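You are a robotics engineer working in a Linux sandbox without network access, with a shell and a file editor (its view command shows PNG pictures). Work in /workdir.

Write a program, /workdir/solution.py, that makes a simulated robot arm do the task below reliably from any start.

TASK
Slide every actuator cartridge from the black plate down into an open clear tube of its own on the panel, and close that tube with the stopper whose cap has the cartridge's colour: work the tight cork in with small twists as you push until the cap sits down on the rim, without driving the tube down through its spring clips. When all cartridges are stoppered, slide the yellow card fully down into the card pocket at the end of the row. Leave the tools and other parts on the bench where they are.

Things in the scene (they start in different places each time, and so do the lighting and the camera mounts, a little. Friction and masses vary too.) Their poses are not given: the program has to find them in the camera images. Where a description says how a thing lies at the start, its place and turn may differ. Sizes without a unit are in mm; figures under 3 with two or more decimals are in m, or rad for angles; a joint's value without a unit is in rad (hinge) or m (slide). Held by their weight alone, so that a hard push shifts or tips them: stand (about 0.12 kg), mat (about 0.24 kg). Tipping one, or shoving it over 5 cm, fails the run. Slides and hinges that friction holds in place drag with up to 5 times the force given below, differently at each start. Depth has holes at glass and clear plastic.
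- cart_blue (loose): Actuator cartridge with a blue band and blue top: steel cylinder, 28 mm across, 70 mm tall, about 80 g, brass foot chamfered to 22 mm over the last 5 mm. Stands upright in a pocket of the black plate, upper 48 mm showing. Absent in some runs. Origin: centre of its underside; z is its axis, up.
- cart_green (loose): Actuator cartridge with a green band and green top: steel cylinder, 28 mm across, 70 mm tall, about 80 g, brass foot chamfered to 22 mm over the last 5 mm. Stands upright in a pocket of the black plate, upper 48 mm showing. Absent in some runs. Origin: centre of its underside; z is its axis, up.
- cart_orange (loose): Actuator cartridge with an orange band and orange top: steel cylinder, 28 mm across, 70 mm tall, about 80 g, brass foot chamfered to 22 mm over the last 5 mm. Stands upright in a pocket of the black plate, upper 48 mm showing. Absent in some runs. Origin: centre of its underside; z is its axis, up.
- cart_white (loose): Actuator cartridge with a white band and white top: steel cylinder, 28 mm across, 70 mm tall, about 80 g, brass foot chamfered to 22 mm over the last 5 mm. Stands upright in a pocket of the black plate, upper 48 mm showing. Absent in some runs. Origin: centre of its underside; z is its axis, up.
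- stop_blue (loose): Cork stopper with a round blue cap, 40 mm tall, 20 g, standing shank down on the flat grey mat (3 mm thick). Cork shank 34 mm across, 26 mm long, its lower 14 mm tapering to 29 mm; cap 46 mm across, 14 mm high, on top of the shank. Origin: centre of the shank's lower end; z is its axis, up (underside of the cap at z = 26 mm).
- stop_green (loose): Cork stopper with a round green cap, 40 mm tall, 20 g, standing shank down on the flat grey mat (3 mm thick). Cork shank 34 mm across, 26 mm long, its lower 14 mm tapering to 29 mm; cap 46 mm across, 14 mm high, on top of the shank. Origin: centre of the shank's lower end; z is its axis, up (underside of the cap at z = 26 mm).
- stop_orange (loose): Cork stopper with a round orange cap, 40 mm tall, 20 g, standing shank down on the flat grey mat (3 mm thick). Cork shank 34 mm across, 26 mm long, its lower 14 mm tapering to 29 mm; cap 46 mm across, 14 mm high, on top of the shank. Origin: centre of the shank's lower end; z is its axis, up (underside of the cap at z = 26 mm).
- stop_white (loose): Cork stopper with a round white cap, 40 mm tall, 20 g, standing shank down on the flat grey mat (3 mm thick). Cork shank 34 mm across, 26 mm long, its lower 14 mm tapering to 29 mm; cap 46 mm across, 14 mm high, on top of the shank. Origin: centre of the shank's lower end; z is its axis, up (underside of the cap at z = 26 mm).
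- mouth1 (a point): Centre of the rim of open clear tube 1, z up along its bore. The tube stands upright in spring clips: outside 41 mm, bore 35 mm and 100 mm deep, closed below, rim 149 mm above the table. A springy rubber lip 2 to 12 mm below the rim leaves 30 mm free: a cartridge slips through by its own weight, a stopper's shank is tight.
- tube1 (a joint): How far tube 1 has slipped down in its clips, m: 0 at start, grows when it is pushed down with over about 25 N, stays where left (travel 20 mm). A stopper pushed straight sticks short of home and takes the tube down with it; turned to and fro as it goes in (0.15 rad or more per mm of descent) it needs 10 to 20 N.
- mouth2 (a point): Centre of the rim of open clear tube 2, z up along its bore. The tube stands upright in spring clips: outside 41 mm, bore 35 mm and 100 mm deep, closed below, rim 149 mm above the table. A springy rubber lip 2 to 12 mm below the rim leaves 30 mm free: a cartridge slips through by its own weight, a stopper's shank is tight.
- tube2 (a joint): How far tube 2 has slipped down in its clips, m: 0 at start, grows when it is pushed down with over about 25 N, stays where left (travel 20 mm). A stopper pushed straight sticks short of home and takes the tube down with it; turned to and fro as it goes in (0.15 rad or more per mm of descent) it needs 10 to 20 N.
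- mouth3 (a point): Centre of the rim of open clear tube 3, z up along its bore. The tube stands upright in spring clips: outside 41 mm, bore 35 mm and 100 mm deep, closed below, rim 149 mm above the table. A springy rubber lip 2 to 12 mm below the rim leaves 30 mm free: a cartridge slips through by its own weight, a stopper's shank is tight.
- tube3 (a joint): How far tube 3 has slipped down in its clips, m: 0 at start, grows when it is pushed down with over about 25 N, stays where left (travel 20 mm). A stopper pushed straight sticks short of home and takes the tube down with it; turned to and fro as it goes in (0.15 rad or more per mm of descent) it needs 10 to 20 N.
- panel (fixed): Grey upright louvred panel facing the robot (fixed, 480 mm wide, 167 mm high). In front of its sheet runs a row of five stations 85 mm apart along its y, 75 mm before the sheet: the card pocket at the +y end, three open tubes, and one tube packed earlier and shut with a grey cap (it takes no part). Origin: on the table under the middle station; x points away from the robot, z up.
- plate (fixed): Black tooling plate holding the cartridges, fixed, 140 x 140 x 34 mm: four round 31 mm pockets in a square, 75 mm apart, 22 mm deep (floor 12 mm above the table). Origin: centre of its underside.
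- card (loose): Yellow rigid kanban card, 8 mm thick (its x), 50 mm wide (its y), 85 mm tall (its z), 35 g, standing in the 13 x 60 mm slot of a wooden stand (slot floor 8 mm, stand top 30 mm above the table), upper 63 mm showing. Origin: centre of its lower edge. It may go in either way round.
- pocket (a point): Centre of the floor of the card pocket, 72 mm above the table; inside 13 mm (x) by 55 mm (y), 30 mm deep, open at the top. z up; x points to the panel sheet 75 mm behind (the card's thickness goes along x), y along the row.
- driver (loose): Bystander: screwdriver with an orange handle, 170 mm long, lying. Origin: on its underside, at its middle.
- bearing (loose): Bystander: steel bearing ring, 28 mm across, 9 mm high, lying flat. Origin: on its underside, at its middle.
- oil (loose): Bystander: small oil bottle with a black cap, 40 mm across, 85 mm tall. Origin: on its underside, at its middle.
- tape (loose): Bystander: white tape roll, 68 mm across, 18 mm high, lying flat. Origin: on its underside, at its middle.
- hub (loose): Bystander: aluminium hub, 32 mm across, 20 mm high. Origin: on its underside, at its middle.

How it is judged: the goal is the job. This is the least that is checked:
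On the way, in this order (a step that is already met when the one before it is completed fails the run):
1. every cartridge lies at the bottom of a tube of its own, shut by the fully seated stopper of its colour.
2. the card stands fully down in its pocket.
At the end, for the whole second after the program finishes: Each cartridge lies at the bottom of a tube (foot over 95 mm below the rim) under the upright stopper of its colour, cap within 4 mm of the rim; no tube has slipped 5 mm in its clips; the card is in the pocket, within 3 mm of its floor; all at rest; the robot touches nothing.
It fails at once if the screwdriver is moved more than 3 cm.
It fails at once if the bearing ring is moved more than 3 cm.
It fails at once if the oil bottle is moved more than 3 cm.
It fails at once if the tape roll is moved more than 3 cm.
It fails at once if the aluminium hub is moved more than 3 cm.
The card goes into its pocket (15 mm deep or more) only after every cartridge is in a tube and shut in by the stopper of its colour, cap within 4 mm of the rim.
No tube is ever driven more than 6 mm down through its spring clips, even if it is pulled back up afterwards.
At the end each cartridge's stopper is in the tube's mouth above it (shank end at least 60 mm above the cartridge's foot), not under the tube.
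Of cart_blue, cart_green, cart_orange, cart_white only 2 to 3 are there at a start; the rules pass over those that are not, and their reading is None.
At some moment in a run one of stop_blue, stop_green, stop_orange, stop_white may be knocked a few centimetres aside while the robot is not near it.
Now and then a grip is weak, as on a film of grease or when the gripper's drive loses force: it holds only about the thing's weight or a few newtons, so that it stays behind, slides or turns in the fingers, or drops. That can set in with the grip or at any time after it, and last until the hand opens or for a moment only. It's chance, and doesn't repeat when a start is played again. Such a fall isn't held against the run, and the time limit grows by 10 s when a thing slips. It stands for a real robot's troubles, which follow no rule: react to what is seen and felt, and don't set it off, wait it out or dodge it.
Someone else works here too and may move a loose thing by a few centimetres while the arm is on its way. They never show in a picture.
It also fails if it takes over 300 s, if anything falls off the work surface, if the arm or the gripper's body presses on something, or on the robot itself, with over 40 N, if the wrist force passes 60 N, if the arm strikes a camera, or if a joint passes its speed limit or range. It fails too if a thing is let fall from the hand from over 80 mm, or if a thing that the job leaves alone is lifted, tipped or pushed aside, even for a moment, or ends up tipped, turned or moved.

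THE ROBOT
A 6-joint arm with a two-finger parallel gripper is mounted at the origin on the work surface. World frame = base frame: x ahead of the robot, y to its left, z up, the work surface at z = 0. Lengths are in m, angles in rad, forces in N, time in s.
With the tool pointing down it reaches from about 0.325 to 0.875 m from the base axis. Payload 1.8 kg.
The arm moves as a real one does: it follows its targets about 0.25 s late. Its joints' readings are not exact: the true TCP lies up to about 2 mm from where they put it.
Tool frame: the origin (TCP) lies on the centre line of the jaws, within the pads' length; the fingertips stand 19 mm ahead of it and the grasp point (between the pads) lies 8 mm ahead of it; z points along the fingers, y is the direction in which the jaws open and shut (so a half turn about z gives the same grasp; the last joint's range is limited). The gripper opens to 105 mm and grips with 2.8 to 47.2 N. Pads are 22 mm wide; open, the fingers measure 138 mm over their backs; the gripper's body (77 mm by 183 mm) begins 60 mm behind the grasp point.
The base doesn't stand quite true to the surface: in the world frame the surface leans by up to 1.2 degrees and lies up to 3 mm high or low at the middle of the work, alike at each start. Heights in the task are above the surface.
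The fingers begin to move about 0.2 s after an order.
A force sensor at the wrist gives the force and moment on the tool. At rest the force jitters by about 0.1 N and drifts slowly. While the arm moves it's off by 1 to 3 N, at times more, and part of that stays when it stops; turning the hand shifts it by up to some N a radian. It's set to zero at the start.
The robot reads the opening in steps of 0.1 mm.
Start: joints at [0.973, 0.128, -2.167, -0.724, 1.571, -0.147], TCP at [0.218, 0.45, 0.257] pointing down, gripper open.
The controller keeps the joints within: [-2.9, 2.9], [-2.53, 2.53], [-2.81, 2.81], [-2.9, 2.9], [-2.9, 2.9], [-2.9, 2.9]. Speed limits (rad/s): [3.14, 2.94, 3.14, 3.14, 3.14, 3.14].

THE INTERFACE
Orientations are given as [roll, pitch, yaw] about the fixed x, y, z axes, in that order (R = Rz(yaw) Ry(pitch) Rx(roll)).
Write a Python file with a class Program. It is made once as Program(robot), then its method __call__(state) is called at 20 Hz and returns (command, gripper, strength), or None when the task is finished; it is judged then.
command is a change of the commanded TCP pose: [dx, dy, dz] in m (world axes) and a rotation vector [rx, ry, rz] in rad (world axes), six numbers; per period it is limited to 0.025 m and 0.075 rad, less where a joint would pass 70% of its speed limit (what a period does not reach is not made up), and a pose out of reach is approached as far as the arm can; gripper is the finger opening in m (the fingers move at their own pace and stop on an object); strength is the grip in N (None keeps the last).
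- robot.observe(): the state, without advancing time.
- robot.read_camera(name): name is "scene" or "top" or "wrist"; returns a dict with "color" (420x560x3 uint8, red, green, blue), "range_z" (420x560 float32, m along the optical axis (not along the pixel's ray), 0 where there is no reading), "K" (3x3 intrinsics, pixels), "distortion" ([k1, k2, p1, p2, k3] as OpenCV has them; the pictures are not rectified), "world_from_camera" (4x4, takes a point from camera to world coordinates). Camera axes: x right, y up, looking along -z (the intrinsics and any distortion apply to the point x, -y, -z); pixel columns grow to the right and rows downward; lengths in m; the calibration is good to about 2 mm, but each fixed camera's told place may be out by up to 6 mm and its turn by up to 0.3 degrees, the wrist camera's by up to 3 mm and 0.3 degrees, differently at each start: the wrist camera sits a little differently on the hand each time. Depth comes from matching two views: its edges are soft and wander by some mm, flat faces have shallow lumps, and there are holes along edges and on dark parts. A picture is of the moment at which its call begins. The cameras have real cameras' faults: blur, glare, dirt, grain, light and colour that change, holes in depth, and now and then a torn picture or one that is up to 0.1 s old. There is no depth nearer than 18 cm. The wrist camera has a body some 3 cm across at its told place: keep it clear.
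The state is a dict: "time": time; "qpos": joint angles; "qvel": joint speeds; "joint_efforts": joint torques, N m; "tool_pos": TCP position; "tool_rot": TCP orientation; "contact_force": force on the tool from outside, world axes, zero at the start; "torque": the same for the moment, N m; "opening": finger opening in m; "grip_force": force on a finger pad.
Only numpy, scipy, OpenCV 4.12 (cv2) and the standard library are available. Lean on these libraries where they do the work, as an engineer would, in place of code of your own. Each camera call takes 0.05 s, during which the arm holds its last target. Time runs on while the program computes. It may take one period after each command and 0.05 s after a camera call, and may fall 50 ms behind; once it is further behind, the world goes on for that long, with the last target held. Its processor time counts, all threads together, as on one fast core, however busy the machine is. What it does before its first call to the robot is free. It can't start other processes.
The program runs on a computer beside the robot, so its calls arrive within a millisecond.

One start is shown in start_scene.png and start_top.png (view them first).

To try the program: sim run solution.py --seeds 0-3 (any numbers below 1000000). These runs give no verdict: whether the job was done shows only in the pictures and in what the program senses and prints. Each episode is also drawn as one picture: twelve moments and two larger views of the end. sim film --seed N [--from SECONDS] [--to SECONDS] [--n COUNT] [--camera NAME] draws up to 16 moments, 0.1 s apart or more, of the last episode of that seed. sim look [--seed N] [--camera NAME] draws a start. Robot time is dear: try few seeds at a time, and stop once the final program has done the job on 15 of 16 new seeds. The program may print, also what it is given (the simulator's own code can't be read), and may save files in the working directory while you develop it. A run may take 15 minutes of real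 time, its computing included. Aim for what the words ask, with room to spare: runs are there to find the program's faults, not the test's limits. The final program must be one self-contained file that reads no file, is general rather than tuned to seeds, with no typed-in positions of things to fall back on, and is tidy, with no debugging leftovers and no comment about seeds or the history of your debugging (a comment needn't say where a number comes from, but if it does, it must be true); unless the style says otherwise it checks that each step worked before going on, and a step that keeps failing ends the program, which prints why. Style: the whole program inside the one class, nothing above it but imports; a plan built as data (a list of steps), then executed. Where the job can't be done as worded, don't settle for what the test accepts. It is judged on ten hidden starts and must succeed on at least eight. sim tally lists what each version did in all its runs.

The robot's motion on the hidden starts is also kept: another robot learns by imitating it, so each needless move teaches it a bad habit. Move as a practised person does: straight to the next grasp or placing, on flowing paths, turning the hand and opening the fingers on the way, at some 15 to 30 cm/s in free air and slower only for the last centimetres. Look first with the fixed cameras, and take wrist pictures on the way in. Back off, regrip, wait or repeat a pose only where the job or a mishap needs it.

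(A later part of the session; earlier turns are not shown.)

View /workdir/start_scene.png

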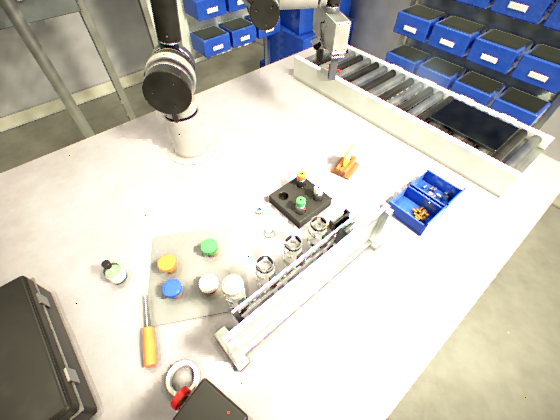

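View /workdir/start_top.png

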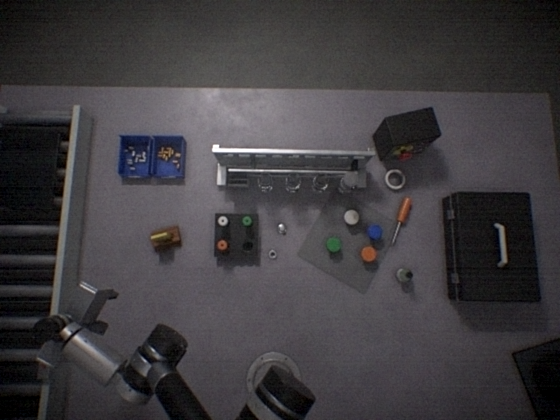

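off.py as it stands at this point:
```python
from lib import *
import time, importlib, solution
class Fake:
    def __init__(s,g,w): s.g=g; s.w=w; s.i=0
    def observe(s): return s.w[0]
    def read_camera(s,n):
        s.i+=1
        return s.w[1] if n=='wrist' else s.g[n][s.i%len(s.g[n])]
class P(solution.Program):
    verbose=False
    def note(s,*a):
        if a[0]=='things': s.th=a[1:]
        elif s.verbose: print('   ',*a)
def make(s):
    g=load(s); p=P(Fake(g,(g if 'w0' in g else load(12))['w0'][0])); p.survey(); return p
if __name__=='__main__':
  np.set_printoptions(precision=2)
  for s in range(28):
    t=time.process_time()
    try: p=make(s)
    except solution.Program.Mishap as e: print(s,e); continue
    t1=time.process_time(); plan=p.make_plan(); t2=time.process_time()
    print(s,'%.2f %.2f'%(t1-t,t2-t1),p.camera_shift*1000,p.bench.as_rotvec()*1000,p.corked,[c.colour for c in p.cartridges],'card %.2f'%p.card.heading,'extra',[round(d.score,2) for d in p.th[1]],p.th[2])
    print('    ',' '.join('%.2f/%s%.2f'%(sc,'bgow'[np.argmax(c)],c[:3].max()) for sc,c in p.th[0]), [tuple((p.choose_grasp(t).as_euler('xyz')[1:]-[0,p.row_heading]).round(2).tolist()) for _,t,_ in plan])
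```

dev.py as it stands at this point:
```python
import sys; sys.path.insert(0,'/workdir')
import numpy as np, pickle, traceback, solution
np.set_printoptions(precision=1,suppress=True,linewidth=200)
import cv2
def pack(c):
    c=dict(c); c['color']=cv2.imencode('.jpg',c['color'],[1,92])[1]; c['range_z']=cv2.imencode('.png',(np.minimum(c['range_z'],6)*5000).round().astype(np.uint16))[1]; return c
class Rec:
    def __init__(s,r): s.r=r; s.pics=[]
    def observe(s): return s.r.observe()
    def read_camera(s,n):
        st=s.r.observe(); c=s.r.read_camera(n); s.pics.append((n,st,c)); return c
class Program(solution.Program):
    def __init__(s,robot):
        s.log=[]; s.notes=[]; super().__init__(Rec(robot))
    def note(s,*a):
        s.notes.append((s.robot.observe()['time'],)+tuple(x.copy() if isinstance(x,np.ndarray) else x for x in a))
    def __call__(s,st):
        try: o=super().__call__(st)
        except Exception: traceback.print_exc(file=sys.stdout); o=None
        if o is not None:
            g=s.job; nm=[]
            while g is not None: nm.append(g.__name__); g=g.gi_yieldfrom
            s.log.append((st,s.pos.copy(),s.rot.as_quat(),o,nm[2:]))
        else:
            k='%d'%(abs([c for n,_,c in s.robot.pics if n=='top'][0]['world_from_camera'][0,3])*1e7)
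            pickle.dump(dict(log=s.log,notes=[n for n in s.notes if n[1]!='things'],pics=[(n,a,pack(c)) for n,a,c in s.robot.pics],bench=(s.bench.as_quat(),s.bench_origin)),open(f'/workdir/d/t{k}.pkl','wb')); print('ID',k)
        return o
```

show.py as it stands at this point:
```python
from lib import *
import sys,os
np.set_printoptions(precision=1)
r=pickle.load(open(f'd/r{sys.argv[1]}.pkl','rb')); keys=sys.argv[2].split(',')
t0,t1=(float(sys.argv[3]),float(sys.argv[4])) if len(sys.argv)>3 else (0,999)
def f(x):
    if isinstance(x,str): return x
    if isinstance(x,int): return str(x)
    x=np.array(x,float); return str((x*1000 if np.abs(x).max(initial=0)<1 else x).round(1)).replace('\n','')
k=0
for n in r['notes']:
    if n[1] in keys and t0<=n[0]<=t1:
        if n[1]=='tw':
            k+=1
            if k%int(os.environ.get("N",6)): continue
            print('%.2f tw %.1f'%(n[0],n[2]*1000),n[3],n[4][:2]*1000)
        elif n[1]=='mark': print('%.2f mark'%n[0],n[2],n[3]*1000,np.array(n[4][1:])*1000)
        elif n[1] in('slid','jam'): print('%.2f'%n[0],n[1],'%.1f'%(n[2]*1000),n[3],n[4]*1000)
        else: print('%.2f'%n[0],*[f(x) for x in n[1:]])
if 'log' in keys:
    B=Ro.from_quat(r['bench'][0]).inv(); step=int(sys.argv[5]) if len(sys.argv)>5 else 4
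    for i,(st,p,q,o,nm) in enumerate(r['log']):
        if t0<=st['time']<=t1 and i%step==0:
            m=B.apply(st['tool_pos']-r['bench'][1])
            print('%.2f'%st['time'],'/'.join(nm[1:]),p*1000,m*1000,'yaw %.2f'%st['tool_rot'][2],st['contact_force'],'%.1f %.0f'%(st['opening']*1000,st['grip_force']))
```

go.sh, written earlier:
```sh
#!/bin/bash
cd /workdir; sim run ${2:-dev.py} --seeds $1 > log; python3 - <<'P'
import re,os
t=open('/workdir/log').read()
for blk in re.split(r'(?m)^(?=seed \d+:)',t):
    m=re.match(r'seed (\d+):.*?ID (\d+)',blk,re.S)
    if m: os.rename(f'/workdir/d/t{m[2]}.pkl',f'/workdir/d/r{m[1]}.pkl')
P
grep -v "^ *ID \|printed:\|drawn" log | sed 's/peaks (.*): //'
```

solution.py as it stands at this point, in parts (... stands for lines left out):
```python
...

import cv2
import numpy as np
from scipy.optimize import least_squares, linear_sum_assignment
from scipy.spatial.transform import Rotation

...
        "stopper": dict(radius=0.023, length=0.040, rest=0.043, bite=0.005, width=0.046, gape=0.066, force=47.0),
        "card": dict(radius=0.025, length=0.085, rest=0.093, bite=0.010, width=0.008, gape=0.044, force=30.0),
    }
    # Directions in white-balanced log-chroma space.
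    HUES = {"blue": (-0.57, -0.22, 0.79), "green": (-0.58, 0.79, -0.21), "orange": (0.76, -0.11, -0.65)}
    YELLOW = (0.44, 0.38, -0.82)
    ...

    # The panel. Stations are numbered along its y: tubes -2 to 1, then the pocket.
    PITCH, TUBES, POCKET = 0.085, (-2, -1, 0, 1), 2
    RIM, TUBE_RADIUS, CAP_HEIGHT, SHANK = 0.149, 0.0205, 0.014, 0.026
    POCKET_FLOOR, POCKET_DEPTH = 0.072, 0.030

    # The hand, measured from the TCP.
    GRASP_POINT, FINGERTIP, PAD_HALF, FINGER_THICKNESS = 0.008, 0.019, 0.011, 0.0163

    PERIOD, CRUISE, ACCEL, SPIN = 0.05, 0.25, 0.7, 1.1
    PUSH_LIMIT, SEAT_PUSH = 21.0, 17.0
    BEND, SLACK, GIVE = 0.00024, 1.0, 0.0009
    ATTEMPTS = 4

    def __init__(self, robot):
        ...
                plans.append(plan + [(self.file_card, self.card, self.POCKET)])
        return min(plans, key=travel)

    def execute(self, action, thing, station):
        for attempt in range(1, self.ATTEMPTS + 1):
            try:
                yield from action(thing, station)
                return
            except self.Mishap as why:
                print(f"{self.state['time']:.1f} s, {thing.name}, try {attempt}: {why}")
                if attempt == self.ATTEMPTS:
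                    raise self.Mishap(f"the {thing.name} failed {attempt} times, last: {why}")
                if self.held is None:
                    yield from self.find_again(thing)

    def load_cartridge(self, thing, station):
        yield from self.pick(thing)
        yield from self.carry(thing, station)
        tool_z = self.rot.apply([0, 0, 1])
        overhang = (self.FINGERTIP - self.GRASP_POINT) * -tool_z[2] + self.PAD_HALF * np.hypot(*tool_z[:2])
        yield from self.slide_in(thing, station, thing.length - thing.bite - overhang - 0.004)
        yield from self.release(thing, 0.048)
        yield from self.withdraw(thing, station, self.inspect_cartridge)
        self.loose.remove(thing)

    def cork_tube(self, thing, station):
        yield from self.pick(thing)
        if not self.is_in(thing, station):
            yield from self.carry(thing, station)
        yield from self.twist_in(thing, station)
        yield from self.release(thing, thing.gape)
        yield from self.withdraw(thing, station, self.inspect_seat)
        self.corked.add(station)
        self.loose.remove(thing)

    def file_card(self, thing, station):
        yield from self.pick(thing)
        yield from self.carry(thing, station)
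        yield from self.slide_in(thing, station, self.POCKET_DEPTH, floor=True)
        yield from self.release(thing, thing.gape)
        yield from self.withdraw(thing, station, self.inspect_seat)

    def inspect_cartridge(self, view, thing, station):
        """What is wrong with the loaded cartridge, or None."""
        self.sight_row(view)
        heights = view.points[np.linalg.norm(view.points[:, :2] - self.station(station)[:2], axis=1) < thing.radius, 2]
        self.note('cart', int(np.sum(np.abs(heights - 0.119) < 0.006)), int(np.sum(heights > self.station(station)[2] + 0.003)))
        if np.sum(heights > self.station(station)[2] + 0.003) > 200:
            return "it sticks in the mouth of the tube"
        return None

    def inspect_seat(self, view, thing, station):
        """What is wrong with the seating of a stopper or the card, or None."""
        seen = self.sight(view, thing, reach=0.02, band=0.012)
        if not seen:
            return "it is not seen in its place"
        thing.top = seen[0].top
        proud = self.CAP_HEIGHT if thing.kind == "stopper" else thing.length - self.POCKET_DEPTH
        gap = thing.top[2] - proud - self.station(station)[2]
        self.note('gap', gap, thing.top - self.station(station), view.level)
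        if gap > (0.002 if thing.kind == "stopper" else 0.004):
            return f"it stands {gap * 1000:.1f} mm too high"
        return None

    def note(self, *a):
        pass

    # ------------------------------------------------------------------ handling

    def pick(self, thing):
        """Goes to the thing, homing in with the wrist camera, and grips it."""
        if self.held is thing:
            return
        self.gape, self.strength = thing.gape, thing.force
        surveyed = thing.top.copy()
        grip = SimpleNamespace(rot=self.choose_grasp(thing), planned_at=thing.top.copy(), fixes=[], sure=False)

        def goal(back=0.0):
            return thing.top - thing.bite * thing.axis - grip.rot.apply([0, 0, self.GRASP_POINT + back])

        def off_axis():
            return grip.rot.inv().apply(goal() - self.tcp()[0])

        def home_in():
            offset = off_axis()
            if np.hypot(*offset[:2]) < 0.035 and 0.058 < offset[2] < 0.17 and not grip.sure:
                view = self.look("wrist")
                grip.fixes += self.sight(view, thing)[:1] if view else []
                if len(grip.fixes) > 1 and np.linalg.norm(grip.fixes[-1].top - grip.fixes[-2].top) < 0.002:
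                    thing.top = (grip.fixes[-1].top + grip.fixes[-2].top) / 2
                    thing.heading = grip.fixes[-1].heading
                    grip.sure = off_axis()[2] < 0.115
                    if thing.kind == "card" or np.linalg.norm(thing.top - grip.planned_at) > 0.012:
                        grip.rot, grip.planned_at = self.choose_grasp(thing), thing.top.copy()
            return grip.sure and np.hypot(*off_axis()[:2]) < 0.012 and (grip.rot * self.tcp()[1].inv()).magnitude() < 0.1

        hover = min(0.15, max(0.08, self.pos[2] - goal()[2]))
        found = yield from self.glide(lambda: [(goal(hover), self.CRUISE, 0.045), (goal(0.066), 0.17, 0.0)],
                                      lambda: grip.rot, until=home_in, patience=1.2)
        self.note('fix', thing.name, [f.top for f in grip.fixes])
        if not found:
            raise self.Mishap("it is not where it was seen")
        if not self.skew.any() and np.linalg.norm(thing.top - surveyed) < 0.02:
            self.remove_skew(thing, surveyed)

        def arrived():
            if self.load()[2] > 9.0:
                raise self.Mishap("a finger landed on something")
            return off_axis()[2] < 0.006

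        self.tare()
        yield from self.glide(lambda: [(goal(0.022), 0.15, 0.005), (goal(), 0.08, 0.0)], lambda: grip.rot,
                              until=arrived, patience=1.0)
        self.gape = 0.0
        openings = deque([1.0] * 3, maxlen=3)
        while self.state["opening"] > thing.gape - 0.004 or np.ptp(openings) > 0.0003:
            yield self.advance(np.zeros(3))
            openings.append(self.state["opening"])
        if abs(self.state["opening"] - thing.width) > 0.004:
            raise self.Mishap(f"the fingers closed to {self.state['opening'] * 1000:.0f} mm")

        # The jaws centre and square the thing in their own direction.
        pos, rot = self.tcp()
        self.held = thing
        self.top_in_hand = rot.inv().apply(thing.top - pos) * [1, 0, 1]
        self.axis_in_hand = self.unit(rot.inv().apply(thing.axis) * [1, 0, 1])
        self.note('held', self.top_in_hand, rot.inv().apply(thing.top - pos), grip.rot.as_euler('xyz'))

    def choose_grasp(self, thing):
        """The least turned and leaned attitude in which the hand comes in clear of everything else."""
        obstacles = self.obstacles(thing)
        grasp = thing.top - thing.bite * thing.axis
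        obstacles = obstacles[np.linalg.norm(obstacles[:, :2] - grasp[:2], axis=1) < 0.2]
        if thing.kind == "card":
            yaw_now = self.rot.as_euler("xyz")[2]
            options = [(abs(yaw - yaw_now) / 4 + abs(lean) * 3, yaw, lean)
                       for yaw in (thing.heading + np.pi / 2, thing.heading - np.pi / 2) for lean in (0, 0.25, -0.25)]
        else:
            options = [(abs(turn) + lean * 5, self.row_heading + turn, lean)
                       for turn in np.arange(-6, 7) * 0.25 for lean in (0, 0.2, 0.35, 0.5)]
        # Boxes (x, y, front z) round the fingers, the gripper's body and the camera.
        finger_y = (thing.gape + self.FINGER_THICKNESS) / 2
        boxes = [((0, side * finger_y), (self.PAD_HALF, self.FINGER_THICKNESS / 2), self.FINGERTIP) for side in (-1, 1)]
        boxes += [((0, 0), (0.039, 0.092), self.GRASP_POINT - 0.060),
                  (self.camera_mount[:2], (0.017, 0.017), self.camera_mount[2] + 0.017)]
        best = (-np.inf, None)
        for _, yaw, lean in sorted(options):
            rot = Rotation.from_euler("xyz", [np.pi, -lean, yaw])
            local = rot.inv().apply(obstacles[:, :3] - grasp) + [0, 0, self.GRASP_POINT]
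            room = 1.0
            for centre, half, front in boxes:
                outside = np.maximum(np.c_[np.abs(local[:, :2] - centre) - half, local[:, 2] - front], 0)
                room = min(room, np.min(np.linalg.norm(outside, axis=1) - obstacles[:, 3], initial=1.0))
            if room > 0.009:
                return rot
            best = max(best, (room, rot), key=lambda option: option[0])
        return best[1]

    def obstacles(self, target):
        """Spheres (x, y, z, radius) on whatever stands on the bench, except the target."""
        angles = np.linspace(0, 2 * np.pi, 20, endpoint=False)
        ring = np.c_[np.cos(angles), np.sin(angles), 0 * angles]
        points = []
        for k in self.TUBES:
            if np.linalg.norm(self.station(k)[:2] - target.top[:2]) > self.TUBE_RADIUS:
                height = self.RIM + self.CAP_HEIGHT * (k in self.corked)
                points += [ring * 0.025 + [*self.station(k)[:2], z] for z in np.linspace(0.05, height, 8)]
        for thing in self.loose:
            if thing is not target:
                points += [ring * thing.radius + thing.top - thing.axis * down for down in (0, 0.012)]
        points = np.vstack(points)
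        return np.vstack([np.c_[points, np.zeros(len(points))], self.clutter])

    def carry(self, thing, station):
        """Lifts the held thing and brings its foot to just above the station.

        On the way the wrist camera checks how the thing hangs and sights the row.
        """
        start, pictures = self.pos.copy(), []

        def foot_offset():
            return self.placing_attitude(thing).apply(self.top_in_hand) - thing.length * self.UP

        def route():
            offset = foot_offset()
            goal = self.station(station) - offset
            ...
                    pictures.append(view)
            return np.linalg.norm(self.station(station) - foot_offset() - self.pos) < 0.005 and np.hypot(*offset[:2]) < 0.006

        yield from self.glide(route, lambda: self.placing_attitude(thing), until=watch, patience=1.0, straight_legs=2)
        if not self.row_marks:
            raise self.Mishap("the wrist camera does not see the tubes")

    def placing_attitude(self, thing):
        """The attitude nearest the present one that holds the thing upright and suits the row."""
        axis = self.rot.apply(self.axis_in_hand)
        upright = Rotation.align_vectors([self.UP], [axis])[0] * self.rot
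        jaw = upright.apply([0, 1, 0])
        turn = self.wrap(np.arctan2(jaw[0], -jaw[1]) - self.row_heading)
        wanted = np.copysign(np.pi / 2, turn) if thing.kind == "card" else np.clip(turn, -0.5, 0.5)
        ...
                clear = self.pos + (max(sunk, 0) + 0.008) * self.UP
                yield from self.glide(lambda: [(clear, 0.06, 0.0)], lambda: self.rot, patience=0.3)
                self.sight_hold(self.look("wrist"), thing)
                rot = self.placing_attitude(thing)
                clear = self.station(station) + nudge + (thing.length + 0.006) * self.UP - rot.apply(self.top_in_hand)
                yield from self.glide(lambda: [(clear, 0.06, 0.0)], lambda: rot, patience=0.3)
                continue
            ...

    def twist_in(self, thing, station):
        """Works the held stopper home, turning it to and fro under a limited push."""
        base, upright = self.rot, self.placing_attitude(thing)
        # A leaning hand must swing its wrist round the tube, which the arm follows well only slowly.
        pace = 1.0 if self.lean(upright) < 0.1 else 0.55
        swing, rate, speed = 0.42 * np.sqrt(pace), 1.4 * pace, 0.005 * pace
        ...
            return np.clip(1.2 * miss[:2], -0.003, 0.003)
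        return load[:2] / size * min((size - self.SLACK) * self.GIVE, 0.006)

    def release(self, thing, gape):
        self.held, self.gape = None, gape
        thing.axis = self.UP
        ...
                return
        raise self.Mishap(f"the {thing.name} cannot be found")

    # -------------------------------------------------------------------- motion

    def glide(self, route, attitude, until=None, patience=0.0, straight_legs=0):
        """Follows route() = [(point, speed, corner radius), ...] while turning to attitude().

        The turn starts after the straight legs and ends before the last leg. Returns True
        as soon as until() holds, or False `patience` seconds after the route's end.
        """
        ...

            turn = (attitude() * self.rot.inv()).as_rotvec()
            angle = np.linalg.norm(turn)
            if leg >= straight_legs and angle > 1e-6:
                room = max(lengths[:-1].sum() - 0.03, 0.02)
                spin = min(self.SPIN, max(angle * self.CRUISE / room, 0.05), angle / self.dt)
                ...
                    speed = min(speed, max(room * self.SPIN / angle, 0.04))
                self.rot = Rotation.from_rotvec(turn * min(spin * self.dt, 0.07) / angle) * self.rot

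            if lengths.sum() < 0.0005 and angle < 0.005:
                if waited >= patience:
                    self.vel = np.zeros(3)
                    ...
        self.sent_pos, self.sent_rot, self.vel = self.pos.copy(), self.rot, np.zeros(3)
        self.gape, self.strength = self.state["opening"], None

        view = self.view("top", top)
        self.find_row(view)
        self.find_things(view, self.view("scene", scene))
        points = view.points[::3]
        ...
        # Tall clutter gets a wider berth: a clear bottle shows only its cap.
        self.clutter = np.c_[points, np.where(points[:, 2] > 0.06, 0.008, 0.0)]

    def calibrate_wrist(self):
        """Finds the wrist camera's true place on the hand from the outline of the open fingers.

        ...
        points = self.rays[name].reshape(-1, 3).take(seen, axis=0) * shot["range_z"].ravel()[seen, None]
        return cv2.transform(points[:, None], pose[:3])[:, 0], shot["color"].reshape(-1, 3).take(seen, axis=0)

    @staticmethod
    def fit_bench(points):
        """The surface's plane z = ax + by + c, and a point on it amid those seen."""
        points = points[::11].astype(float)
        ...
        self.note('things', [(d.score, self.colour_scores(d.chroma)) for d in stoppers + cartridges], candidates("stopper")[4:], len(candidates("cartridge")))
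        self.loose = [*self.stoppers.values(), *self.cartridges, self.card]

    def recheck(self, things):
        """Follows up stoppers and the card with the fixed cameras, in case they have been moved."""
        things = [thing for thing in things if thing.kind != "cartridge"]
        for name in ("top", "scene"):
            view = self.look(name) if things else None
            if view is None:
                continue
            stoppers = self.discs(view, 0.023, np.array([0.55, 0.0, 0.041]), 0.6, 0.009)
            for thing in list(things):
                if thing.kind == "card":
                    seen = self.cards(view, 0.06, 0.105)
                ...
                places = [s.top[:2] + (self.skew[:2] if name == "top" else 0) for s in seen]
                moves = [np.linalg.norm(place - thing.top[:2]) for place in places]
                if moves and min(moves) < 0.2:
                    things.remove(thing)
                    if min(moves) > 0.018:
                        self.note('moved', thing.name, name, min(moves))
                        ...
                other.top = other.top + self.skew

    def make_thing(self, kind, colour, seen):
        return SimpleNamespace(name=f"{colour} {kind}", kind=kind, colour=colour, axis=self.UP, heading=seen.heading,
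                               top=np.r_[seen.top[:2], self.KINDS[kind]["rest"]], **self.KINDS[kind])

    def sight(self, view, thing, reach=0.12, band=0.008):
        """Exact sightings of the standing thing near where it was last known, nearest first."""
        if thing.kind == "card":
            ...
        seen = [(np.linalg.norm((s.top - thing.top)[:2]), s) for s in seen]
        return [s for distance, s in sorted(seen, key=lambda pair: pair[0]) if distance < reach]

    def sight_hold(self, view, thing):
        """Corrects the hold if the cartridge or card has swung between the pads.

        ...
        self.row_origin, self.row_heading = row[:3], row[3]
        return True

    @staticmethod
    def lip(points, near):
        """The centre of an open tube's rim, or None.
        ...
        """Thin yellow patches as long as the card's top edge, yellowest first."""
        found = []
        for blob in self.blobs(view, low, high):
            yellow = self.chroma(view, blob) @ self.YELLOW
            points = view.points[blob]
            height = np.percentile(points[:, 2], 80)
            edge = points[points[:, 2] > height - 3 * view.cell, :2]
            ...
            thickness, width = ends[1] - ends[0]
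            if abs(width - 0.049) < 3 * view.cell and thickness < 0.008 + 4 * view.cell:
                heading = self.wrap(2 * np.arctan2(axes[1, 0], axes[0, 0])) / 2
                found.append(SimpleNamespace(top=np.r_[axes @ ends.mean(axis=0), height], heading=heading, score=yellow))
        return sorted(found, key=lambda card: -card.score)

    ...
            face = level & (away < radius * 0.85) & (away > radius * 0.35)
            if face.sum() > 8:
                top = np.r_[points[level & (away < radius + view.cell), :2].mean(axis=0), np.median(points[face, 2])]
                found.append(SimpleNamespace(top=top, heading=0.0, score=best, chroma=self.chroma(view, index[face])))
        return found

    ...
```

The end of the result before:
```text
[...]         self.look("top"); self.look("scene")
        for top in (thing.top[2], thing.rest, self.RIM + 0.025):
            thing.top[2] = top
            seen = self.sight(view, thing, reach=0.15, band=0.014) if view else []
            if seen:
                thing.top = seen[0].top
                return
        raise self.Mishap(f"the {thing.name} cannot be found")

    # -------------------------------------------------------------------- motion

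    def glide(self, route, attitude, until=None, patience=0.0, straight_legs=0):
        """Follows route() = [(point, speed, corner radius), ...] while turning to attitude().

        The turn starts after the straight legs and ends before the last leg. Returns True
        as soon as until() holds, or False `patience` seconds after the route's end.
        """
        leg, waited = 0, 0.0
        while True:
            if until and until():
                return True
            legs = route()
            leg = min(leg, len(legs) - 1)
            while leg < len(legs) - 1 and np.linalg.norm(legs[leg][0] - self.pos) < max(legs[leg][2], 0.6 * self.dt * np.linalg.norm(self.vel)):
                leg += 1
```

```bash
cd /workdir; python3 - <<'E'
exec(open('ed.py').read())
rep("from scipy.optimize","from scipy.ndimage import maximum_filter\nfrom scipy.optimize")
rep('''    # Directions in white''','''    # The round things as stacked cylinders: (radius, from, to), measured down from the top.
    SOLIDS = {"cartridge": [(0.014, 0.0, 0.070)],
              "stopper": [(0.023, 0.0, 0.014), (0.017, 0.014, 0.030), (0.0155, 0.030, 0.040)]}
    # Directions in white''')
rep('''    PERIOD, CRUISE, ACCEL, SPIN = 0.05, 0.25, 0.7, 1.1
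    PUSH_LIMIT, SEAT_PUSH = 21.0, 17.0
    BEND, SLACK, GIVE = 0.00024, 1.0, 0.0009
''','''    PERIOD = 0.05
    CRUISE, ACCEL, SPIN = 0.25, 0.7, 1.1    # free motion: m/s, m/s^2, rad/s
    PUSH_LIMIT, SEAT_PUSH = 21.0, 17.0      # N on a stopper; the tube slips at about 25 N
    BEND = 0.00024                          # m the arm bends outwards per N of downward push
    SLACK, GIVE = 1.0, 0.0009               # sideways load ignored (N), and yielded to (m/s per N)
''')
between("    def execute(","    def note(",'''    def execute(self, action, thing, station):
        """Does one step, and tries it again from wherever a mishap leaves the thing."""
        for attempt in range(1, self.ATTEMPTS + 1):
            try:
                if not (thing.lost and (yield from self.search(thing, station))):
                    yield from action(thing, station)
                break
            except self.Mishap as why:
                print(f"{self.state['time']:.1f} s, {thing.name}, try {attempt}: {why}")
        else:
            raise self.Mishap(f"the step with the {thing.name} failed {self.ATTEMPTS} times")
        self.loose = [other for other in self.loose if other is not thing]
        if thing.kind == "stopper":
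            self.corked.add(station)

    def load_cartridge(self, thing, station):
        yield from self.pick(thing)
        yield from self.carry(thing, station)
        # As deep as the fingers allow, so that it has only a short way to drop.
        gripped = self.rot.apply(self.top_in_hand - [0, 0, self.GRASP_POINT])[2] + self.overhang(self.rot)
        yield from self.slide_in(thing, station, thing.length - gripped - 0.004)
        yield from self.release(thing)
        yield from self.withdraw(thing, station)

    def cork_tube(self, thing, station):
        yield from self.pick(thing)
        yield from self.carry(thing, station)
        if self.lean(self.rot) > 0.3:
            # Too slanted a hold to twist with: stand the stopper in the mouth and grip it anew.
            yield from self.slide_in(thing, station, 0.012)
            yield from self.release(thing)
            yield from self.pick(thing)
        yield from self.twist_in(thing, station)
        yield from self.release(thing)
        yield from self.withdraw(thing, station)

    def file_card(self, thing, station):
        yield from self.pick(thing)
        yield from self.carry(thing, station)
        yield from self.slide_in(thing, station, self.POCKET_DEPTH, floor=True)
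        yield from self.release(thing)
        yield from self.withdraw(thing, station)

    def fault(self, view, thing, station):
        """What a wrist picture shows to be wrong with the thing's place in the station, or None."""
        mouth = self.station(station)
        heights = view.points[np.linalg.norm(view.points[:, :2] - mouth[:2], axis=1) < 0.014, 2] - mouth[2]
        proud = heights[(heights > 0.004) & (heights < 0.09)]
        if thing.kind == "cartridge":
            self.sight_row(view)
            if len(proud) < 200:
                at_bottom = np.sum(np.abs(heights + self.BORE_DEPTH - thing.length) < 0.006) > 100
                return None if at_bottom or not thing.lost else "it is not in the tube"
        seen = self.sight(view, thing, np.r_[mouth[:2], mouth[2] + np.percentile(proud, 80)], 0.02) if len(proud) > 50 else None
        thing.lost = seen is None
        if thing.lost:
            return "it is not seen in its place"
        thing.top, thing.axis = seen.top, seen.axis
        home = {"cartridge": 0.0, "stopper": self.CAP_HEIGHT, "card": thing.length - self.POCKET_DEPTH}[thing.kind]
        gap = thing.top[2] - mouth[2] - home
        self.note('gap', gap, thing.top - mouth, seen.axis[:2])
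        if gap > (0.002 if thing.kind == "stopper" else 0.004):
            return f"it stands {gap * 1000:.1f} mm too high"
        return None

''')
rep("RIM, TUBE_RADIUS, CAP_HEIGHT, SHANK = 0.149, 0.0205, 0.014, 0.026","RIM, TUBE_RADIUS, BORE_DEPTH, CAP_HEIGHT, SHANK = 0.149, 0.0205, 0.100, 0.014, 0.026")
between("    def pick(","    def obstacles(",'''    def pick(self, thing):
        """Goes to the thing, homing in with the wrist camera, and grips it."""
        if self.held is thing:
            return
        self.gape, self.strength = thing.gape, thing.force
        expected, lying = thing.top.copy(), self.lies(thing)
        # A lying thing has just been measured from above, and the fingers would hide it on the way in.
        grip = SimpleNamespace(rot=self.choose_grasp(thing), planned_at=expected, last=None, sure=lying)

        def goal(back=0.0):
            return self.grasp_point(thing, grip.rot) - grip.rot.apply([0, 0, self.GRASP_POINT + back])

        def to_go():
            """The way left to the grasp, across the tool's axis and along it."""
            offset = grip.rot.inv().apply(goal() - self.tcp()[0])
            return np.hypot(*offset[:2]), offset[2]

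        def home_in():
            across, along = to_go()
            if across < 0.035 and 0.058 < along < 0.17 and not grip.sure:
                seen = self.sight(self.look("wrist"), thing, thing.top, 0.12)
                if seen and grip.last and np.linalg.norm(seen.top - grip.last.top) < 0.002:
                    thing.top, thing.axis = (seen.top + grip.last.top) / 2, seen.axis
                    thing.heading, thing.chroma = seen.heading, seen.chroma
                    grip.sure = along < 0.115
                    if thing.kind == "card" or np.linalg.norm(thing.top - grip.planned_at) > 0.012:
                        grip.rot, grip.planned_at = self.choose_grasp(thing), thing.top
                grip.last = seen or grip.last
            turned = (grip.rot * self.tcp()[1].inv()).magnitude() < 0.1
            return grip.sure and turned and to_go()[0] < 0.012 and self.state["opening"] > thing.gape - 0.004

        def arrived():
            if self.load()[2] > 9.0:
                self.pos, self.vel = self.tcp()[0] + 0.005 * self.UP, np.zeros(3)
                raise self.Mishap("a finger landed on something")
            return to_go()[1] < 0.006

        hover = np.clip(self.pos[2] - goal()[2], 0.08, 0.15)
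        lead_in = [(np.r_[goal(0.09)[:2], self.pos[2]], self.CRUISE, 0.02)] if lying else []
        thing.lost = True
        if not (yield from self.glide(
                lambda: lead_in + [(goal(0.09 if lying else hover), self.CRUISE, 0.02 if lying else 0.045), (goal(0.066), 0.17, 0.0)],
                lambda: grip.rot, until=home_in, patience=0.8, turning=(0, 1))):
            raise self.Mishap("it is not where it was seen")
        self.note('fix', thing.name, thing.top, expected)
        if not self.skew.any() and np.linalg.norm(thing.top - expected) < 0.02:
            self.remove_skew(thing, expected)
        self.tare()
        yield from self.glide(lambda: [(goal(0.022), 0.15, 0.005), (goal(), 0.08, 0.0)], lambda: grip.rot, until=arrived, patience=1.0)
        yield from self.close_on(thing)

    def close_on(self, thing):
        self.gape = 0.0
        openings, deadline = deque([1.0] * 3, maxlen=3), self.state["time"] + 2.0
        while (self.state["opening"] > thing.gape - 0.004 or np.ptp(openings) > 0.0003) and self.state["time"] < deadline:
            yield self.advance(np.zeros(3))
            openings.append(self.state["opening"])
        if abs(self.state["opening"] - thing.width) > 0.004:
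            raise self.Mishap(f"the fingers closed to {self.state['opening'] * 1000:.0f} mm")
        # The jaws centre and square the thing in their own direction.
        pos, rot = self.tcp()
        self.held, self.picked_at, thing.lost = thing, thing.top, False
        self.top_in_hand = rot.inv().apply(thing.top - pos) * [1, 0, 1]
        self.axis_in_hand = self.unit(rot.inv().apply(thing.axis) * [1, 0, 1])
        self.note('held', self.top_in_hand, self.axis_in_hand, rot.as_euler('xyz'))

    def grasp_point(self, thing, rot):
        """Where the pads go: near the top, and high enough to keep them off the bench."""
        raised = max(self.overhang(rot) + 0.003 - thing.radius, 0.0) if self.lies(thing) else 0.0
        return thing.top - thing.bite * thing.axis + raised * self.UP

    def choose_grasp(self, thing):
        """The least turned and leaned attitude in which the hand comes in clear of everything else."""
        yaw_now = self.rot.as_euler("xyz")[2]
        if thing.kind == "card":
            options = [(abs(yaw - yaw_now) / 4 + abs(lean) * 3, yaw, lean)
                       for yaw in (thing.heading + np.pi / 2, thing.heading - np.pi / 2) for lean in (0, 0.25, -0.25)]
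        elif self.lies(thing):
            # Lean over its top end by about half its tilt; leaning back by the rest stands it up.
            options = [(abs(less), np.arctan2(thing.axis[1], thing.axis[0]), less - np.arccos(thing.axis[2]) / 2)
                       for less in (0, 0.15, 0.3, -0.16)]
        else:
            options = [(abs(turn) + lean * 5, self.row_heading + turn, lean)
                       for turn in np.arange(-6, 7) * 0.25 for lean in (0, 0.2, 0.35, 0.5)]
        # Boxes (centre, half size, front z) round the fingers, the gripper's body, the wrist and the camera.
        finger_y = (thing.gape + self.FINGER_THICKNESS) / 2
        boxes = [((0, side * finger_y), (self.PAD_HALF, self.FINGER_THICKNESS / 2), self.FINGERTIP) for side in (-1, 1)]
        boxes += [((0, 0), (0.039, 0.092), self.GRASP_POINT - 0.060), ((0, 0), (0.055, 0.055), -0.16),
                  (self.camera_mount[:2], (0.017, 0.017), self.camera_mount[2] + 0.017)]
        obstacles = self.obstacles(thing)
        obstacles = obstacles[np.linalg.norm(obstacles[:, :2] - thing.top[:2], axis=1) < 0.25]
        most_room, best = -0.002, None
        for _, yaw, lean in sorted(options):
            rot = Rotation.from_euler("xyz", [np.pi, -lean, yaw])
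            grasp = self.grasp_point(thing, rot)
            wrist = grasp - rot.apply([0, 0, 0.33])
            last_joint = np.arctan2(wrist[1], wrist[0]) - 0.2 - yaw
            if abs(last_joint) > 2.7 or abs(yaw - yaw_now) > 3.0 or lean and not 0.3 < np.hypot(*wrist[:2]) < 0.88:
                continue
            local = rot.inv().apply(obstacles[:, :3] - grasp) + [0, 0, self.GRASP_POINT]
            room = 1.0
            for centre, half, front in boxes:
                gaps = np.c_[np.abs(local[:, :2] - centre) - half, local[:, 2] - front]
                distance = np.linalg.norm(np.maximum(gaps, 0), axis=1) + np.minimum(gaps.max(axis=1), 0)
                room = min(room, np.min(distance - obstacles[:, 3], initial=1.0))
            if room > 0.009:
                return rot
            if room > most_room:
                most_room, best = room, rot
        if best is None:
            thing.lost = True
            raise self.Mishap("the hand cannot get at it")
        return best

''')
rep('''        start, pictures = self.pos.copy(), []
''','''        if self.is_in(thing, station):
            return
        start, pictures = self.pos.copy(), []
        rot = self.placing_attitude(thing)
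''')
rep('''        def foot_offset():
            return self.placing_attitude(thing).apply''','''        def foot_offset():
            return self.placing_attitude(thing, rot).apply''')
rep("lambda: self.placing_attitude(thing), until=watch, patience=1.0, straight_legs=2)",'lambda: self.placing_attitude(thing, rot), until=watch, patience=1.0, turning=(2, 3))')
rep("        rot = self.placing_attitude(thing)\n\n","        rot = self.placing_attitude(thing, self.rot)\n\n")
rep("rot = self.placing_attitude(thing)\n","rot = self.placing_attitude(thing, self.rot)\n")
rep("self.rot, self.placing_attitude(thing)\n","self.rot, self.placing_attitude(thing, self.rot)\n")
rep('''    def placing_attitude(self, thing):
        """The attitude nearest the present one that holds the thing upright and suits the row."""
        axis = self.rot.apply(self.axis_in_hand)
        upright = Rotation.align_vectors([self.UP], [axis])[0] * self.rot
''','''    def placing_attitude(self, thing, rot):
        """The attitude nearest to rot that holds the thing upright and suits the row."""
        upright = Rotation.align_vectors([self.UP], [rot.apply(self.axis_in_hand)])[0] * rot
''')
between("    def release(","    # -------------------------------------------------------------------- motion",'''    def release(self, thing):
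        """Opens the hand, and uses the wait to follow up the things still on the bench."""
        self.held, self.gape, thing.axis = None, thing.gape, self.UP
        yield self.advance(np.zeros(3))
        self.recheck(thing)
        deadline = self.state["time"] + 2.0
        while self.state["opening"] < thing.width + 0.003 and self.state["time"] < deadline:
            yield self.advance(np.zeros(3))

    def withdraw(self, thing, station):
        """Rises from the released thing and inspects it with the wrist camera on the way up."""
        height = thing.top[2] + (0.045 if thing.kind == "cartridge" else 0.062)
        goal, faults = np.r_[self.pos[:2], height + 0.05], ["no picture of it could be had"]

        def decided():
            view = self.look("wrist") if self.tcp()[0][2] > height else None
            if view:
                faults.append(self.fault(view, thing, station))
            return faults[-1] is None or len(faults) > 3 and not thing.lost

        yield from self.glide(lambda: [(goal, 0.16, 0.0)], lambda: self.rot, until=decided, patience=0.6)
        if faults[-1]:
            raise self.Mishap(faults[-1])

    def check_grip(self):
        """Keeps the held thing's pose up to date, and notices when it has left the fingers."""
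        thing = self.held
        if self.state["opening"] < thing.width - 0.004:
            self.held = None
            moved = thing.top - self.picked_at
            thing.lost = self.lies(thing) or np.hypot(*moved[:2]) > 0.01 or abs(moved[2]) > 0.04
            if not thing.lost:
                thing.top = self.picked_at
            raise self.Mishap("it slipped out of the fingers" if thing.lost else "it stayed behind")
        pos, rot = self.tcp()
        thing.top = pos + rot.apply(self.top_in_hand)

    def search(self, thing, station):
        """Finds a lost thing again. Returns True if it turns out to be home in its station."""
        self.gape = thing.gape
        last = thing.top[:2].copy()
        view = yield from self.look_down_on(last, thing)
        if self.fault(view, thing, station) is None:
            return True
        self.recheck(thing)
        places = []
        for seen in filter(None, [view, self.look("scene"), self.look("top")]):
            centres = [seen.points[blob, :2].mean(axis=0) for blob in self.strays(seen, thing)]
            for centre in sorted(centres, key=lambda centre: np.linalg.norm(centre - last)):
                if all(np.linalg.norm(centre - place) > 0.04 for place in places):
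                    places.append(centre)
        self.note('places', places)
        for place in places[:4]:
            view = yield from self.look_down_on(place, thing)
            if self.identify(view, thing, place):
                thing.lost = False
                return False
        thing.lost = True
        raise self.Mishap("it is not found in a pose the hand can grip")

    def look_down_on(self, place, thing):
        """Brings the upright hand high over the place and returns a wrist picture taken at rest."""
        yaw = self.rot.as_euler("xyz")[2] if thing.kind == "card" else self.row_heading
        rot = Rotation.from_euler("xyz", [np.pi, 0, yaw])
        height = max(self.pos[2], 0.25)
        route = [(np.r_[self.pos[:2], height], 0.2, 0.02), (np.r_[place, height] - rot.apply([0.04, 0, 0]), self.CRUISE, 0.0)]
        yield from self.glide(lambda: route, lambda: rot, patience=0.6, turning=(1, 2))
        for _ in range(5):
            view = self.look("wrist")
            if view:
                return view
            yield self.advance(np.zeros(3))
        raise self.Mishap("the wrist camera gives no usable picture")

''')
rep("until=None, patience=0.0, straight_legs=0):","until=None, patience=0.0, turning=(0, 1)):")
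rep("The turn starts after the straight legs and ends before the last leg. Returns True","The turn is spread over the legs in the range `turning`. Returns True")
between("            if leg >= straight_legs","            if lengths.sum() < 0.0005",'''            if leg >= turning[0] and angle > 1e-6:
                room = max(lengths[:max(turning[1] - leg, 0)].sum() - 0.03, 0.01)
                spin = min(self.SPIN, max(angle * self.CRUISE / room, 0.05), angle / self.dt)
                speed = min(speed, room * self.SPIN / angle)
                self.rot = Rotation.from_rotvec(turn * min(spin * self.dt, 0.07) / angle) * self.rot

''')
rep(", until=home_in, patience=0.8, turning=(0, 1))):",", until=home_in, patience=0.8)):")

# survey: fixtures
between('        view = self.view("top", top)\n        self.find_row',"    def calibrate_wrist",'''        top, scene = self.view("top", top), self.view("scene", scene)
        self.find_row(top)
        self.find_things(top, scene)

        # Everything else that stands on the bench: for finding strays, and as obstacles.
        self.fixtures = [self.without_loose(view.points[(view.points[:, 2] > 0.012) & (view.points[:, 2] < 0.2)]) for view in (top, scene)]
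        points = self.fixtures[0][::3]
        in_row = self.to_row(points)
        points = points[(np.abs(in_row[:, 0]) > 0.04) | (np.abs(in_row[:, 1] + self.PITCH / 2) > 2 * self.PITCH)]
        # Tall clutter gets a wider berth: a clear bottle shows only its cap.
        self.clutter = np.c_[points, np.where(points[:, 2] > 0.06, 0.008, 0.0)]

    def without_loose(self, points):
        """The points, less those on the loose things. The plate and the stand stay in."""
        for thing in self.loose:
            away = np.linalg.norm(points[:, :2] - thing.top[:2], axis=1) > thing.radius + 0.012
            points = points[away | (points[:, 2] < (0.0 if thing.kind == "stopper" else 0.038))]
        return points

''')
rep('''    def recheck(self, things):
        """Follows up stoppers and the card with the fixed cameras, in case they have been moved."""
        things = [thing for thing in things if thing.kind != "cartridge"]
''','''    def recheck(self, busy):
        """Follows up the other stoppers and the card with the fixed cameras, in case they have been moved."""
        things = {thing.name: thing for thing in self.loose if thing.kind != "cartridge" and thing is not busy}
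''')
rep("for thing in list(things):","for thing in list(things.values()):")
rep("things.remove(thing)","del things[thing.name]")
rep("axis=self.UP, heading=seen.heading,\n","axis=self.UP, heading=seen.heading,\n                               chroma=seen.chroma, lost=False,\n")
between("    def sight(self","    def sight_hold",'''    def sight(self, view, thing, near, reach):
        """The exact pose of the thing, if it stands within reach of `near` and at its height."""
        if view is None:
            return None
        if thing.kind == "card":
            candidates = self.cards(view, near[2] - 0.012, near[2] + 0.028)
        else:
            candidates = [disc for disc in self.discs(view, thing.radius, near, reach, 0.009) if self.colour_of(disc) == thing.colour]
        for seen in sorted(candidates, key=lambda seen: np.linalg.norm(seen.top - near)):
            if np.linalg.norm((seen.top - near)[:2]) > reach:
                break
            seen.axis = self.UP
            if thing.kind == "card":
                return seen
            seen.top = self.circle(view.points, seen.top, thing.radius)
            if seen.top is not None:
                normal = np.linalg.eigh(np.cov(seen.face.T))[1][:, 0]
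                if thing.kind == "stopper" and abs(normal[2]) < np.cos(0.05):
                    seen.axis = normal * np.sign(normal[2])
                return seen
        return None

    def strays(self, view, thing):
        """Patches of the picture that are neither fixtures nor other loose things."""
        def cells(points):
            return tuple(np.clip((points[:, :2] + 1) / 0.004, 0, 499).astype(int).T)

        skyline = np.zeros((500, 500), np.float32)
        for points in self.fixtures:
            np.maximum.at(skyline, cells(points + self.skew), points[:, 2])
        distance = np.linalg.norm(view.points[:, :2], axis=1)
        new = (view.points[:, 2] > maximum_filter(skyline, 5)[cells(view.points)] + 0.010) & (distance > 0.25) & (distance < 0.9)
        for other in self.loose:
            if other is not thing:
                new &= np.linalg.norm(view.points[:, :2] - other.top[:2], axis=1) > other.radius + 0.008
        for k in self.corked:
            new &= np.linalg.norm(view.points[:, :2] - self.station(k)[:2], axis=1) > 0.035
        index = np.flatnonzero(new)
        blobs = [index[blob] for blob in self.blobs(SimpleNamespace(points=view.points[index], cell=view.cell), 0.0, 0.22)]
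        return [blob for blob in blobs if len(blob) * view.cell ** 2 > 0.0005 and 0.018 < np.ptp(view.points[blob], axis=0).max() < 0.12]

    def identify(self, view, thing, place):
        """Takes the thing's pose from a stray patch at the place, if it is the thing."""
        for blob in self.strays(view, thing):
            points = view.points[blob]
            if np.linalg.norm(points[:, :2].mean(axis=0) - place) > 0.06:
                continue
            seen = self.sight(view, thing, np.r_[points[:, :2].mean(axis=0), np.percentile(points[:, 2], 95)], 0.05)
            if seen is None and thing.kind in self.SOLIDS:
                seen = self.fit_solid(view, blob, thing)
            if seen:
                thing.top, thing.axis, thing.heading = seen.top, seen.axis, seen.heading
                self.note('found', thing.top, thing.axis * 0.1)
                return True
        return False

    def fit_solid(self, view, blob, thing):
        """The pose in which the round thing's shape best fits the patch, or None if it does not fit."""
        points = view.points[blob[::len(blob) // 250 + 1]].astype(float)

        def axis_of(pose):
            return Rotation.from_rotvec([*pose[3:], 0]).apply(self.UP)

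        def outside(pose):
            down = (pose[:3] - points) @ axis_of(pose)
            out = np.linalg.norm(points - pose[:3] + np.outer(down, axis_of(pose)), axis=1)
            return np.min([np.max([out - radius, upper - down, down - lower], axis=0) for radius, upper, lower in self.SOLIDS[thing.kind]], axis=0)

        fits = []
        for tilt in [np.zeros(2)] + [1.4 * np.array([np.cos(a), np.sin(a)]) for a in np.arange(8) * np.pi / 4]:
            pose = np.r_[points.mean(axis=0) - 0.01 * self.UP, tilt]
            pose[:3] += axis_of(pose) * thing.length * 0.4
            fits.append(least_squares(outside, pose, loss="cauchy", f_scale=0.0015, x_scale=[0.01] * 3 + [0.4] * 2, max_nfev=25))
        best = min(fits, key=lambda fit: fit.cost)
        top, axis = best.x[:3], axis_of(best.x)
        down = (top - view.points[blob]) @ axis
        head, foot = blob[down < 0.011], blob[down > thing.length - 0.011]
        if thing.kind == "cartridge" and min(len(head), len(foot)) > 10:
            # Its two ends differ in colour, not in shape.
            if np.linalg.norm(self.chroma(view, foot) - thing.chroma) < np.linalg.norm(self.chroma(view, head) - thing.chroma):
                top, axis, head = top - thing.length * axis, -axis, foot
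        self.note('solid', float(np.mean(np.abs(best.fun) < 0.002)), top, axis * 0.1)
        if np.mean(np.abs(best.fun) < 0.002) < 0.7 or len(head) < 10 or axis[2] < -0.3:
            return None
        seen = SimpleNamespace(top=top, axis=axis, heading=0.0, chroma=self.chroma(view, head))
        return seen if self.colour_of(seen) == thing.colour else None

''')
rep("yellow = self.chroma(view, blob) @ self.YELLOW\n","chroma = self.chroma(view, blob)\n            yellow = chroma @ self.YELLOW\n")
rep("heading=heading, score=yellow)","heading=heading, score=yellow, chroma=chroma)")
rep("heading=0.0, score=best, chroma","heading=0.0, score=best, face=points[face], chroma")
rep('''    @staticmethod
    def lean(''','''    def overhang(self, rot):
        """How far the fingertips reach below the grasp point."""
        return (self.FINGERTIP - self.GRASP_POINT) * np.cos(self.lean(rot)) + self.PAD_HALF * np.sin(self.lean(rot))

    @staticmethod
    def lies(thing):
        return thing.axis[2] < np.cos(0.5)

    @staticmethod
    def lean(''')
save()
E
python3 off.py | grep -c '^  '; cat > t5.py <<'E'
import sys; sys.path.insert(0,'/workdir')
import dev, numpy as np
class Program(dev.Program):
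    def make_plan(s):
        s.rng=np.random.default_rng(int(abs(s.row_origin[0])*1e6)); s.dropped=set()
        return super().make_plan()[:2]
    def carry(s,t,k):
        t0=s.state['time']+s.rng.uniform(.45,1.0) if t.name not in s.dropped else 1e9; s.dropped.add(t.name); done=False
        for o in super().carry(t,k):
            if s.state['time']>t0 and not done:
                s.gape=t.width+.004
                if s.state['time']>t0+.15: s.gape=0; done=True
            yield o
E
./go.sh 18-21 t5.py; for s in 18 19 20 21; do echo == $s; python3 show.py $s places,solid,found,held,jam,slid,gap; done
```

```text
28
seed 18: ran (16.63 s, 0.98 s of it while the program computed)
  {'wrist_N': 4.76, 'joint_speed': 0.28}; upsets: ['stop_green knocked at 8.6 s']
    5.3 s, blue cartridge, try 1: it slipped out of the fingers
    10.2 s, blue cartridge, try 2: the hand cannot get at it
    12.6 s, blue cartridge, try 3: the hand cannot get at it
    15.1 s, blue cartridge, try 4: the hand cannot get at it
    Stopped: the step with the blue cartridge failed 4 times
seed 19: ran (16.61 s, 0.81 s of it while the program computed)
  {'wrist_N': 6.58, 'joint_speed': 0.27}; upsets: ['stop_white knocked at 13.6 s']
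    6.4 s, orange cartridge, try 1: it slipped out of the fingers
    9.9 s, orange cartridge, try 2: the hand cannot get at it
    12.5 s, orange cartridge, try 3: the hand cannot get at it
    15.1 s, orange cartridge, try 4: the hand cannot get at it
    Stopped: the step with the orange cartridge failed 4 times
seed 20: ran (16.5 s, 0.8 s of it while the program computed)
  {'wrist_N': 6.17, 'joint_speed': 0.27}
    6.5 s, white cartridge, try 1: it slipped out of the fingers
    10.0 s, white cartridge, try 2: the hand cannot get at it
    12.4 s, white cartridge, try 3: the hand cannot get at it
    14.9 s, white cartridge, try 4: the hand cannot get at it
    Stopped: the step with the white cartridge failed 4 times
seed 21: ran (22.14 s, 0.59 s of it while the program computed)
  {'wrist_N': 4.69, 'joint_speed': 0.58}
    5.9 s, orange cartridge, try 1: it slipped out of the fingers
    16.6 s, orange cartridge, try 2: the wrist camera does not see the tubes
    18.6 s, orange cartridge, try 3: the wrist camera does not see the tubes
    20.5 s, orange cartridge, try 4: the wrist camera does not see the tubes
    Stopped: the step with the orange cartridge failed 4 times
4 run
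== 18
3.90 held [-0.9  0.   3.6] [    4.1    -0.  -1000. ] [-3.1 -0.  -0.1]
7.58 places [[ 498.9   -2.2] [ 573.    21.4] [ -58.8  865.7] [-782.3 -231.4] [  89.2  655.9]]
8.96 solid 770.5 [495.2  -8.5   7.5] [-67.5 -73.7   3.1]
10.29 solid 1.0 [602.5  25.3  14.6] [98.2 18.7 -0.3]
10.29 found [602.5  25.3  14.6] [98.2 18.7 -0.3]
11.62 places [[574.5  19.5] [499.8  -3.1] [-59.5 868.9] [ 88.8 657.2]]
12.74 solid 996.0 [602.6  25.6  14.6] [98.  19.8 -0. ]
12.74 found [602.6  25.6  14.6] [98.  19.8 -0. ]
14.07 places [[574.5  19.4] [497.9  -4.9] [-58.8 867.6] [ 90.7 653.4]]
15.18 solid 982.3 [601.7  25.6  14.8] [97.9 20.2  0.4]
15.18 found [601.7  25.6  14.8] [97.9 20.2  0.4]
== 19
5.28 held [-0.7  0.   3.7] [    4.     0. -1000.] [ 3.1 -0.  -0.1]
8.60 places [[ 329.7 -193.7] [ 414.9  -22.3] [  77.7  641.6] [ -73.5  842. ]]
10.07 solid 991.9 [ 270.5 -194.    16.1] [-98.5 -17.2  -0.5]
10.07 found [ 270.5 -194.    16.1] [-98.5 -17.2  -0.5]
11.47 places [[ 306.4 -188.3] [  78.9  640.7] [ -71.6  840.7]]
12.63 solid 995.7 [ 270.9 -193.7   16.4] [-98.7 -16.3  -0.2]
12.63 found [ 270.9 -193.7   16.4] [-98.7 -16.3  -0.2]
14.00 places [[ 306.9 -188.3] [  78.3  640.9] [ -73.4  839.2]]
15.17 solid 983.9 [ 270.5 -194.    16.4] [-98.5 -17.    0.2]
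15.17 found [ 270.5 -194.    16.4] [-98.5 -17.    0.2]
== 20
5.33 held [-0.7  0.   3.7] [    3.8     0.  -1000. ] [ 3.1 -0.   0. ]
8.76 places [[ 485.1 -123. ] [ 101.5  654.2] [ -30.1  837.5] [ -83.2  865.8] [ 292.7 -271.5]]
10.12 solid 991.2 [504.9 -92.9  12.1] [61.1 79.1  0.3]
10.12 found [504.9 -92.9  12.1] [61.1 79.1  0.3]
11.48 places [[ 484.9 -120.3] [ 102.1  651.6] [ -48.2  848.2]]
12.55 solid 973.7 [505.5 -92.5  12.4] [61.8 78.6  0.9]
12.55 found [505.5 -92.5  12.4] [61.8 78.6  0.9]
13.90 places [[ 484.8 -120.2] [ 102.2  652.2] [ -47.9  847.3]]
15.06 solid 991.8 [504.7 -93.7  12.3] [61.8 78.6  0.9]
15.06 found [504.7 -93.7  12.3] [61.8 78.6  0.9]
== 21
4.78 held [-0.8  0.   3.6] [    4.1     0.  -1000. ] [ 3.1 -0.  -0.1]
8.14 places [[ 505.9 -148.6] [  88.5  646.7] [ -54.4  848. ]]
9.30 solid 991.7 [ 520.6 -178.2   48.3] [ 48.4 -87.5   0.5]
9.30 found [ 520.6 -178.2   48.3] [ 48.4 -87.5   0.5]
12.65 held [8.  0.  9.1] [ 804.8    0.  -593.5] [-3.1  0.6 -1.1]
```

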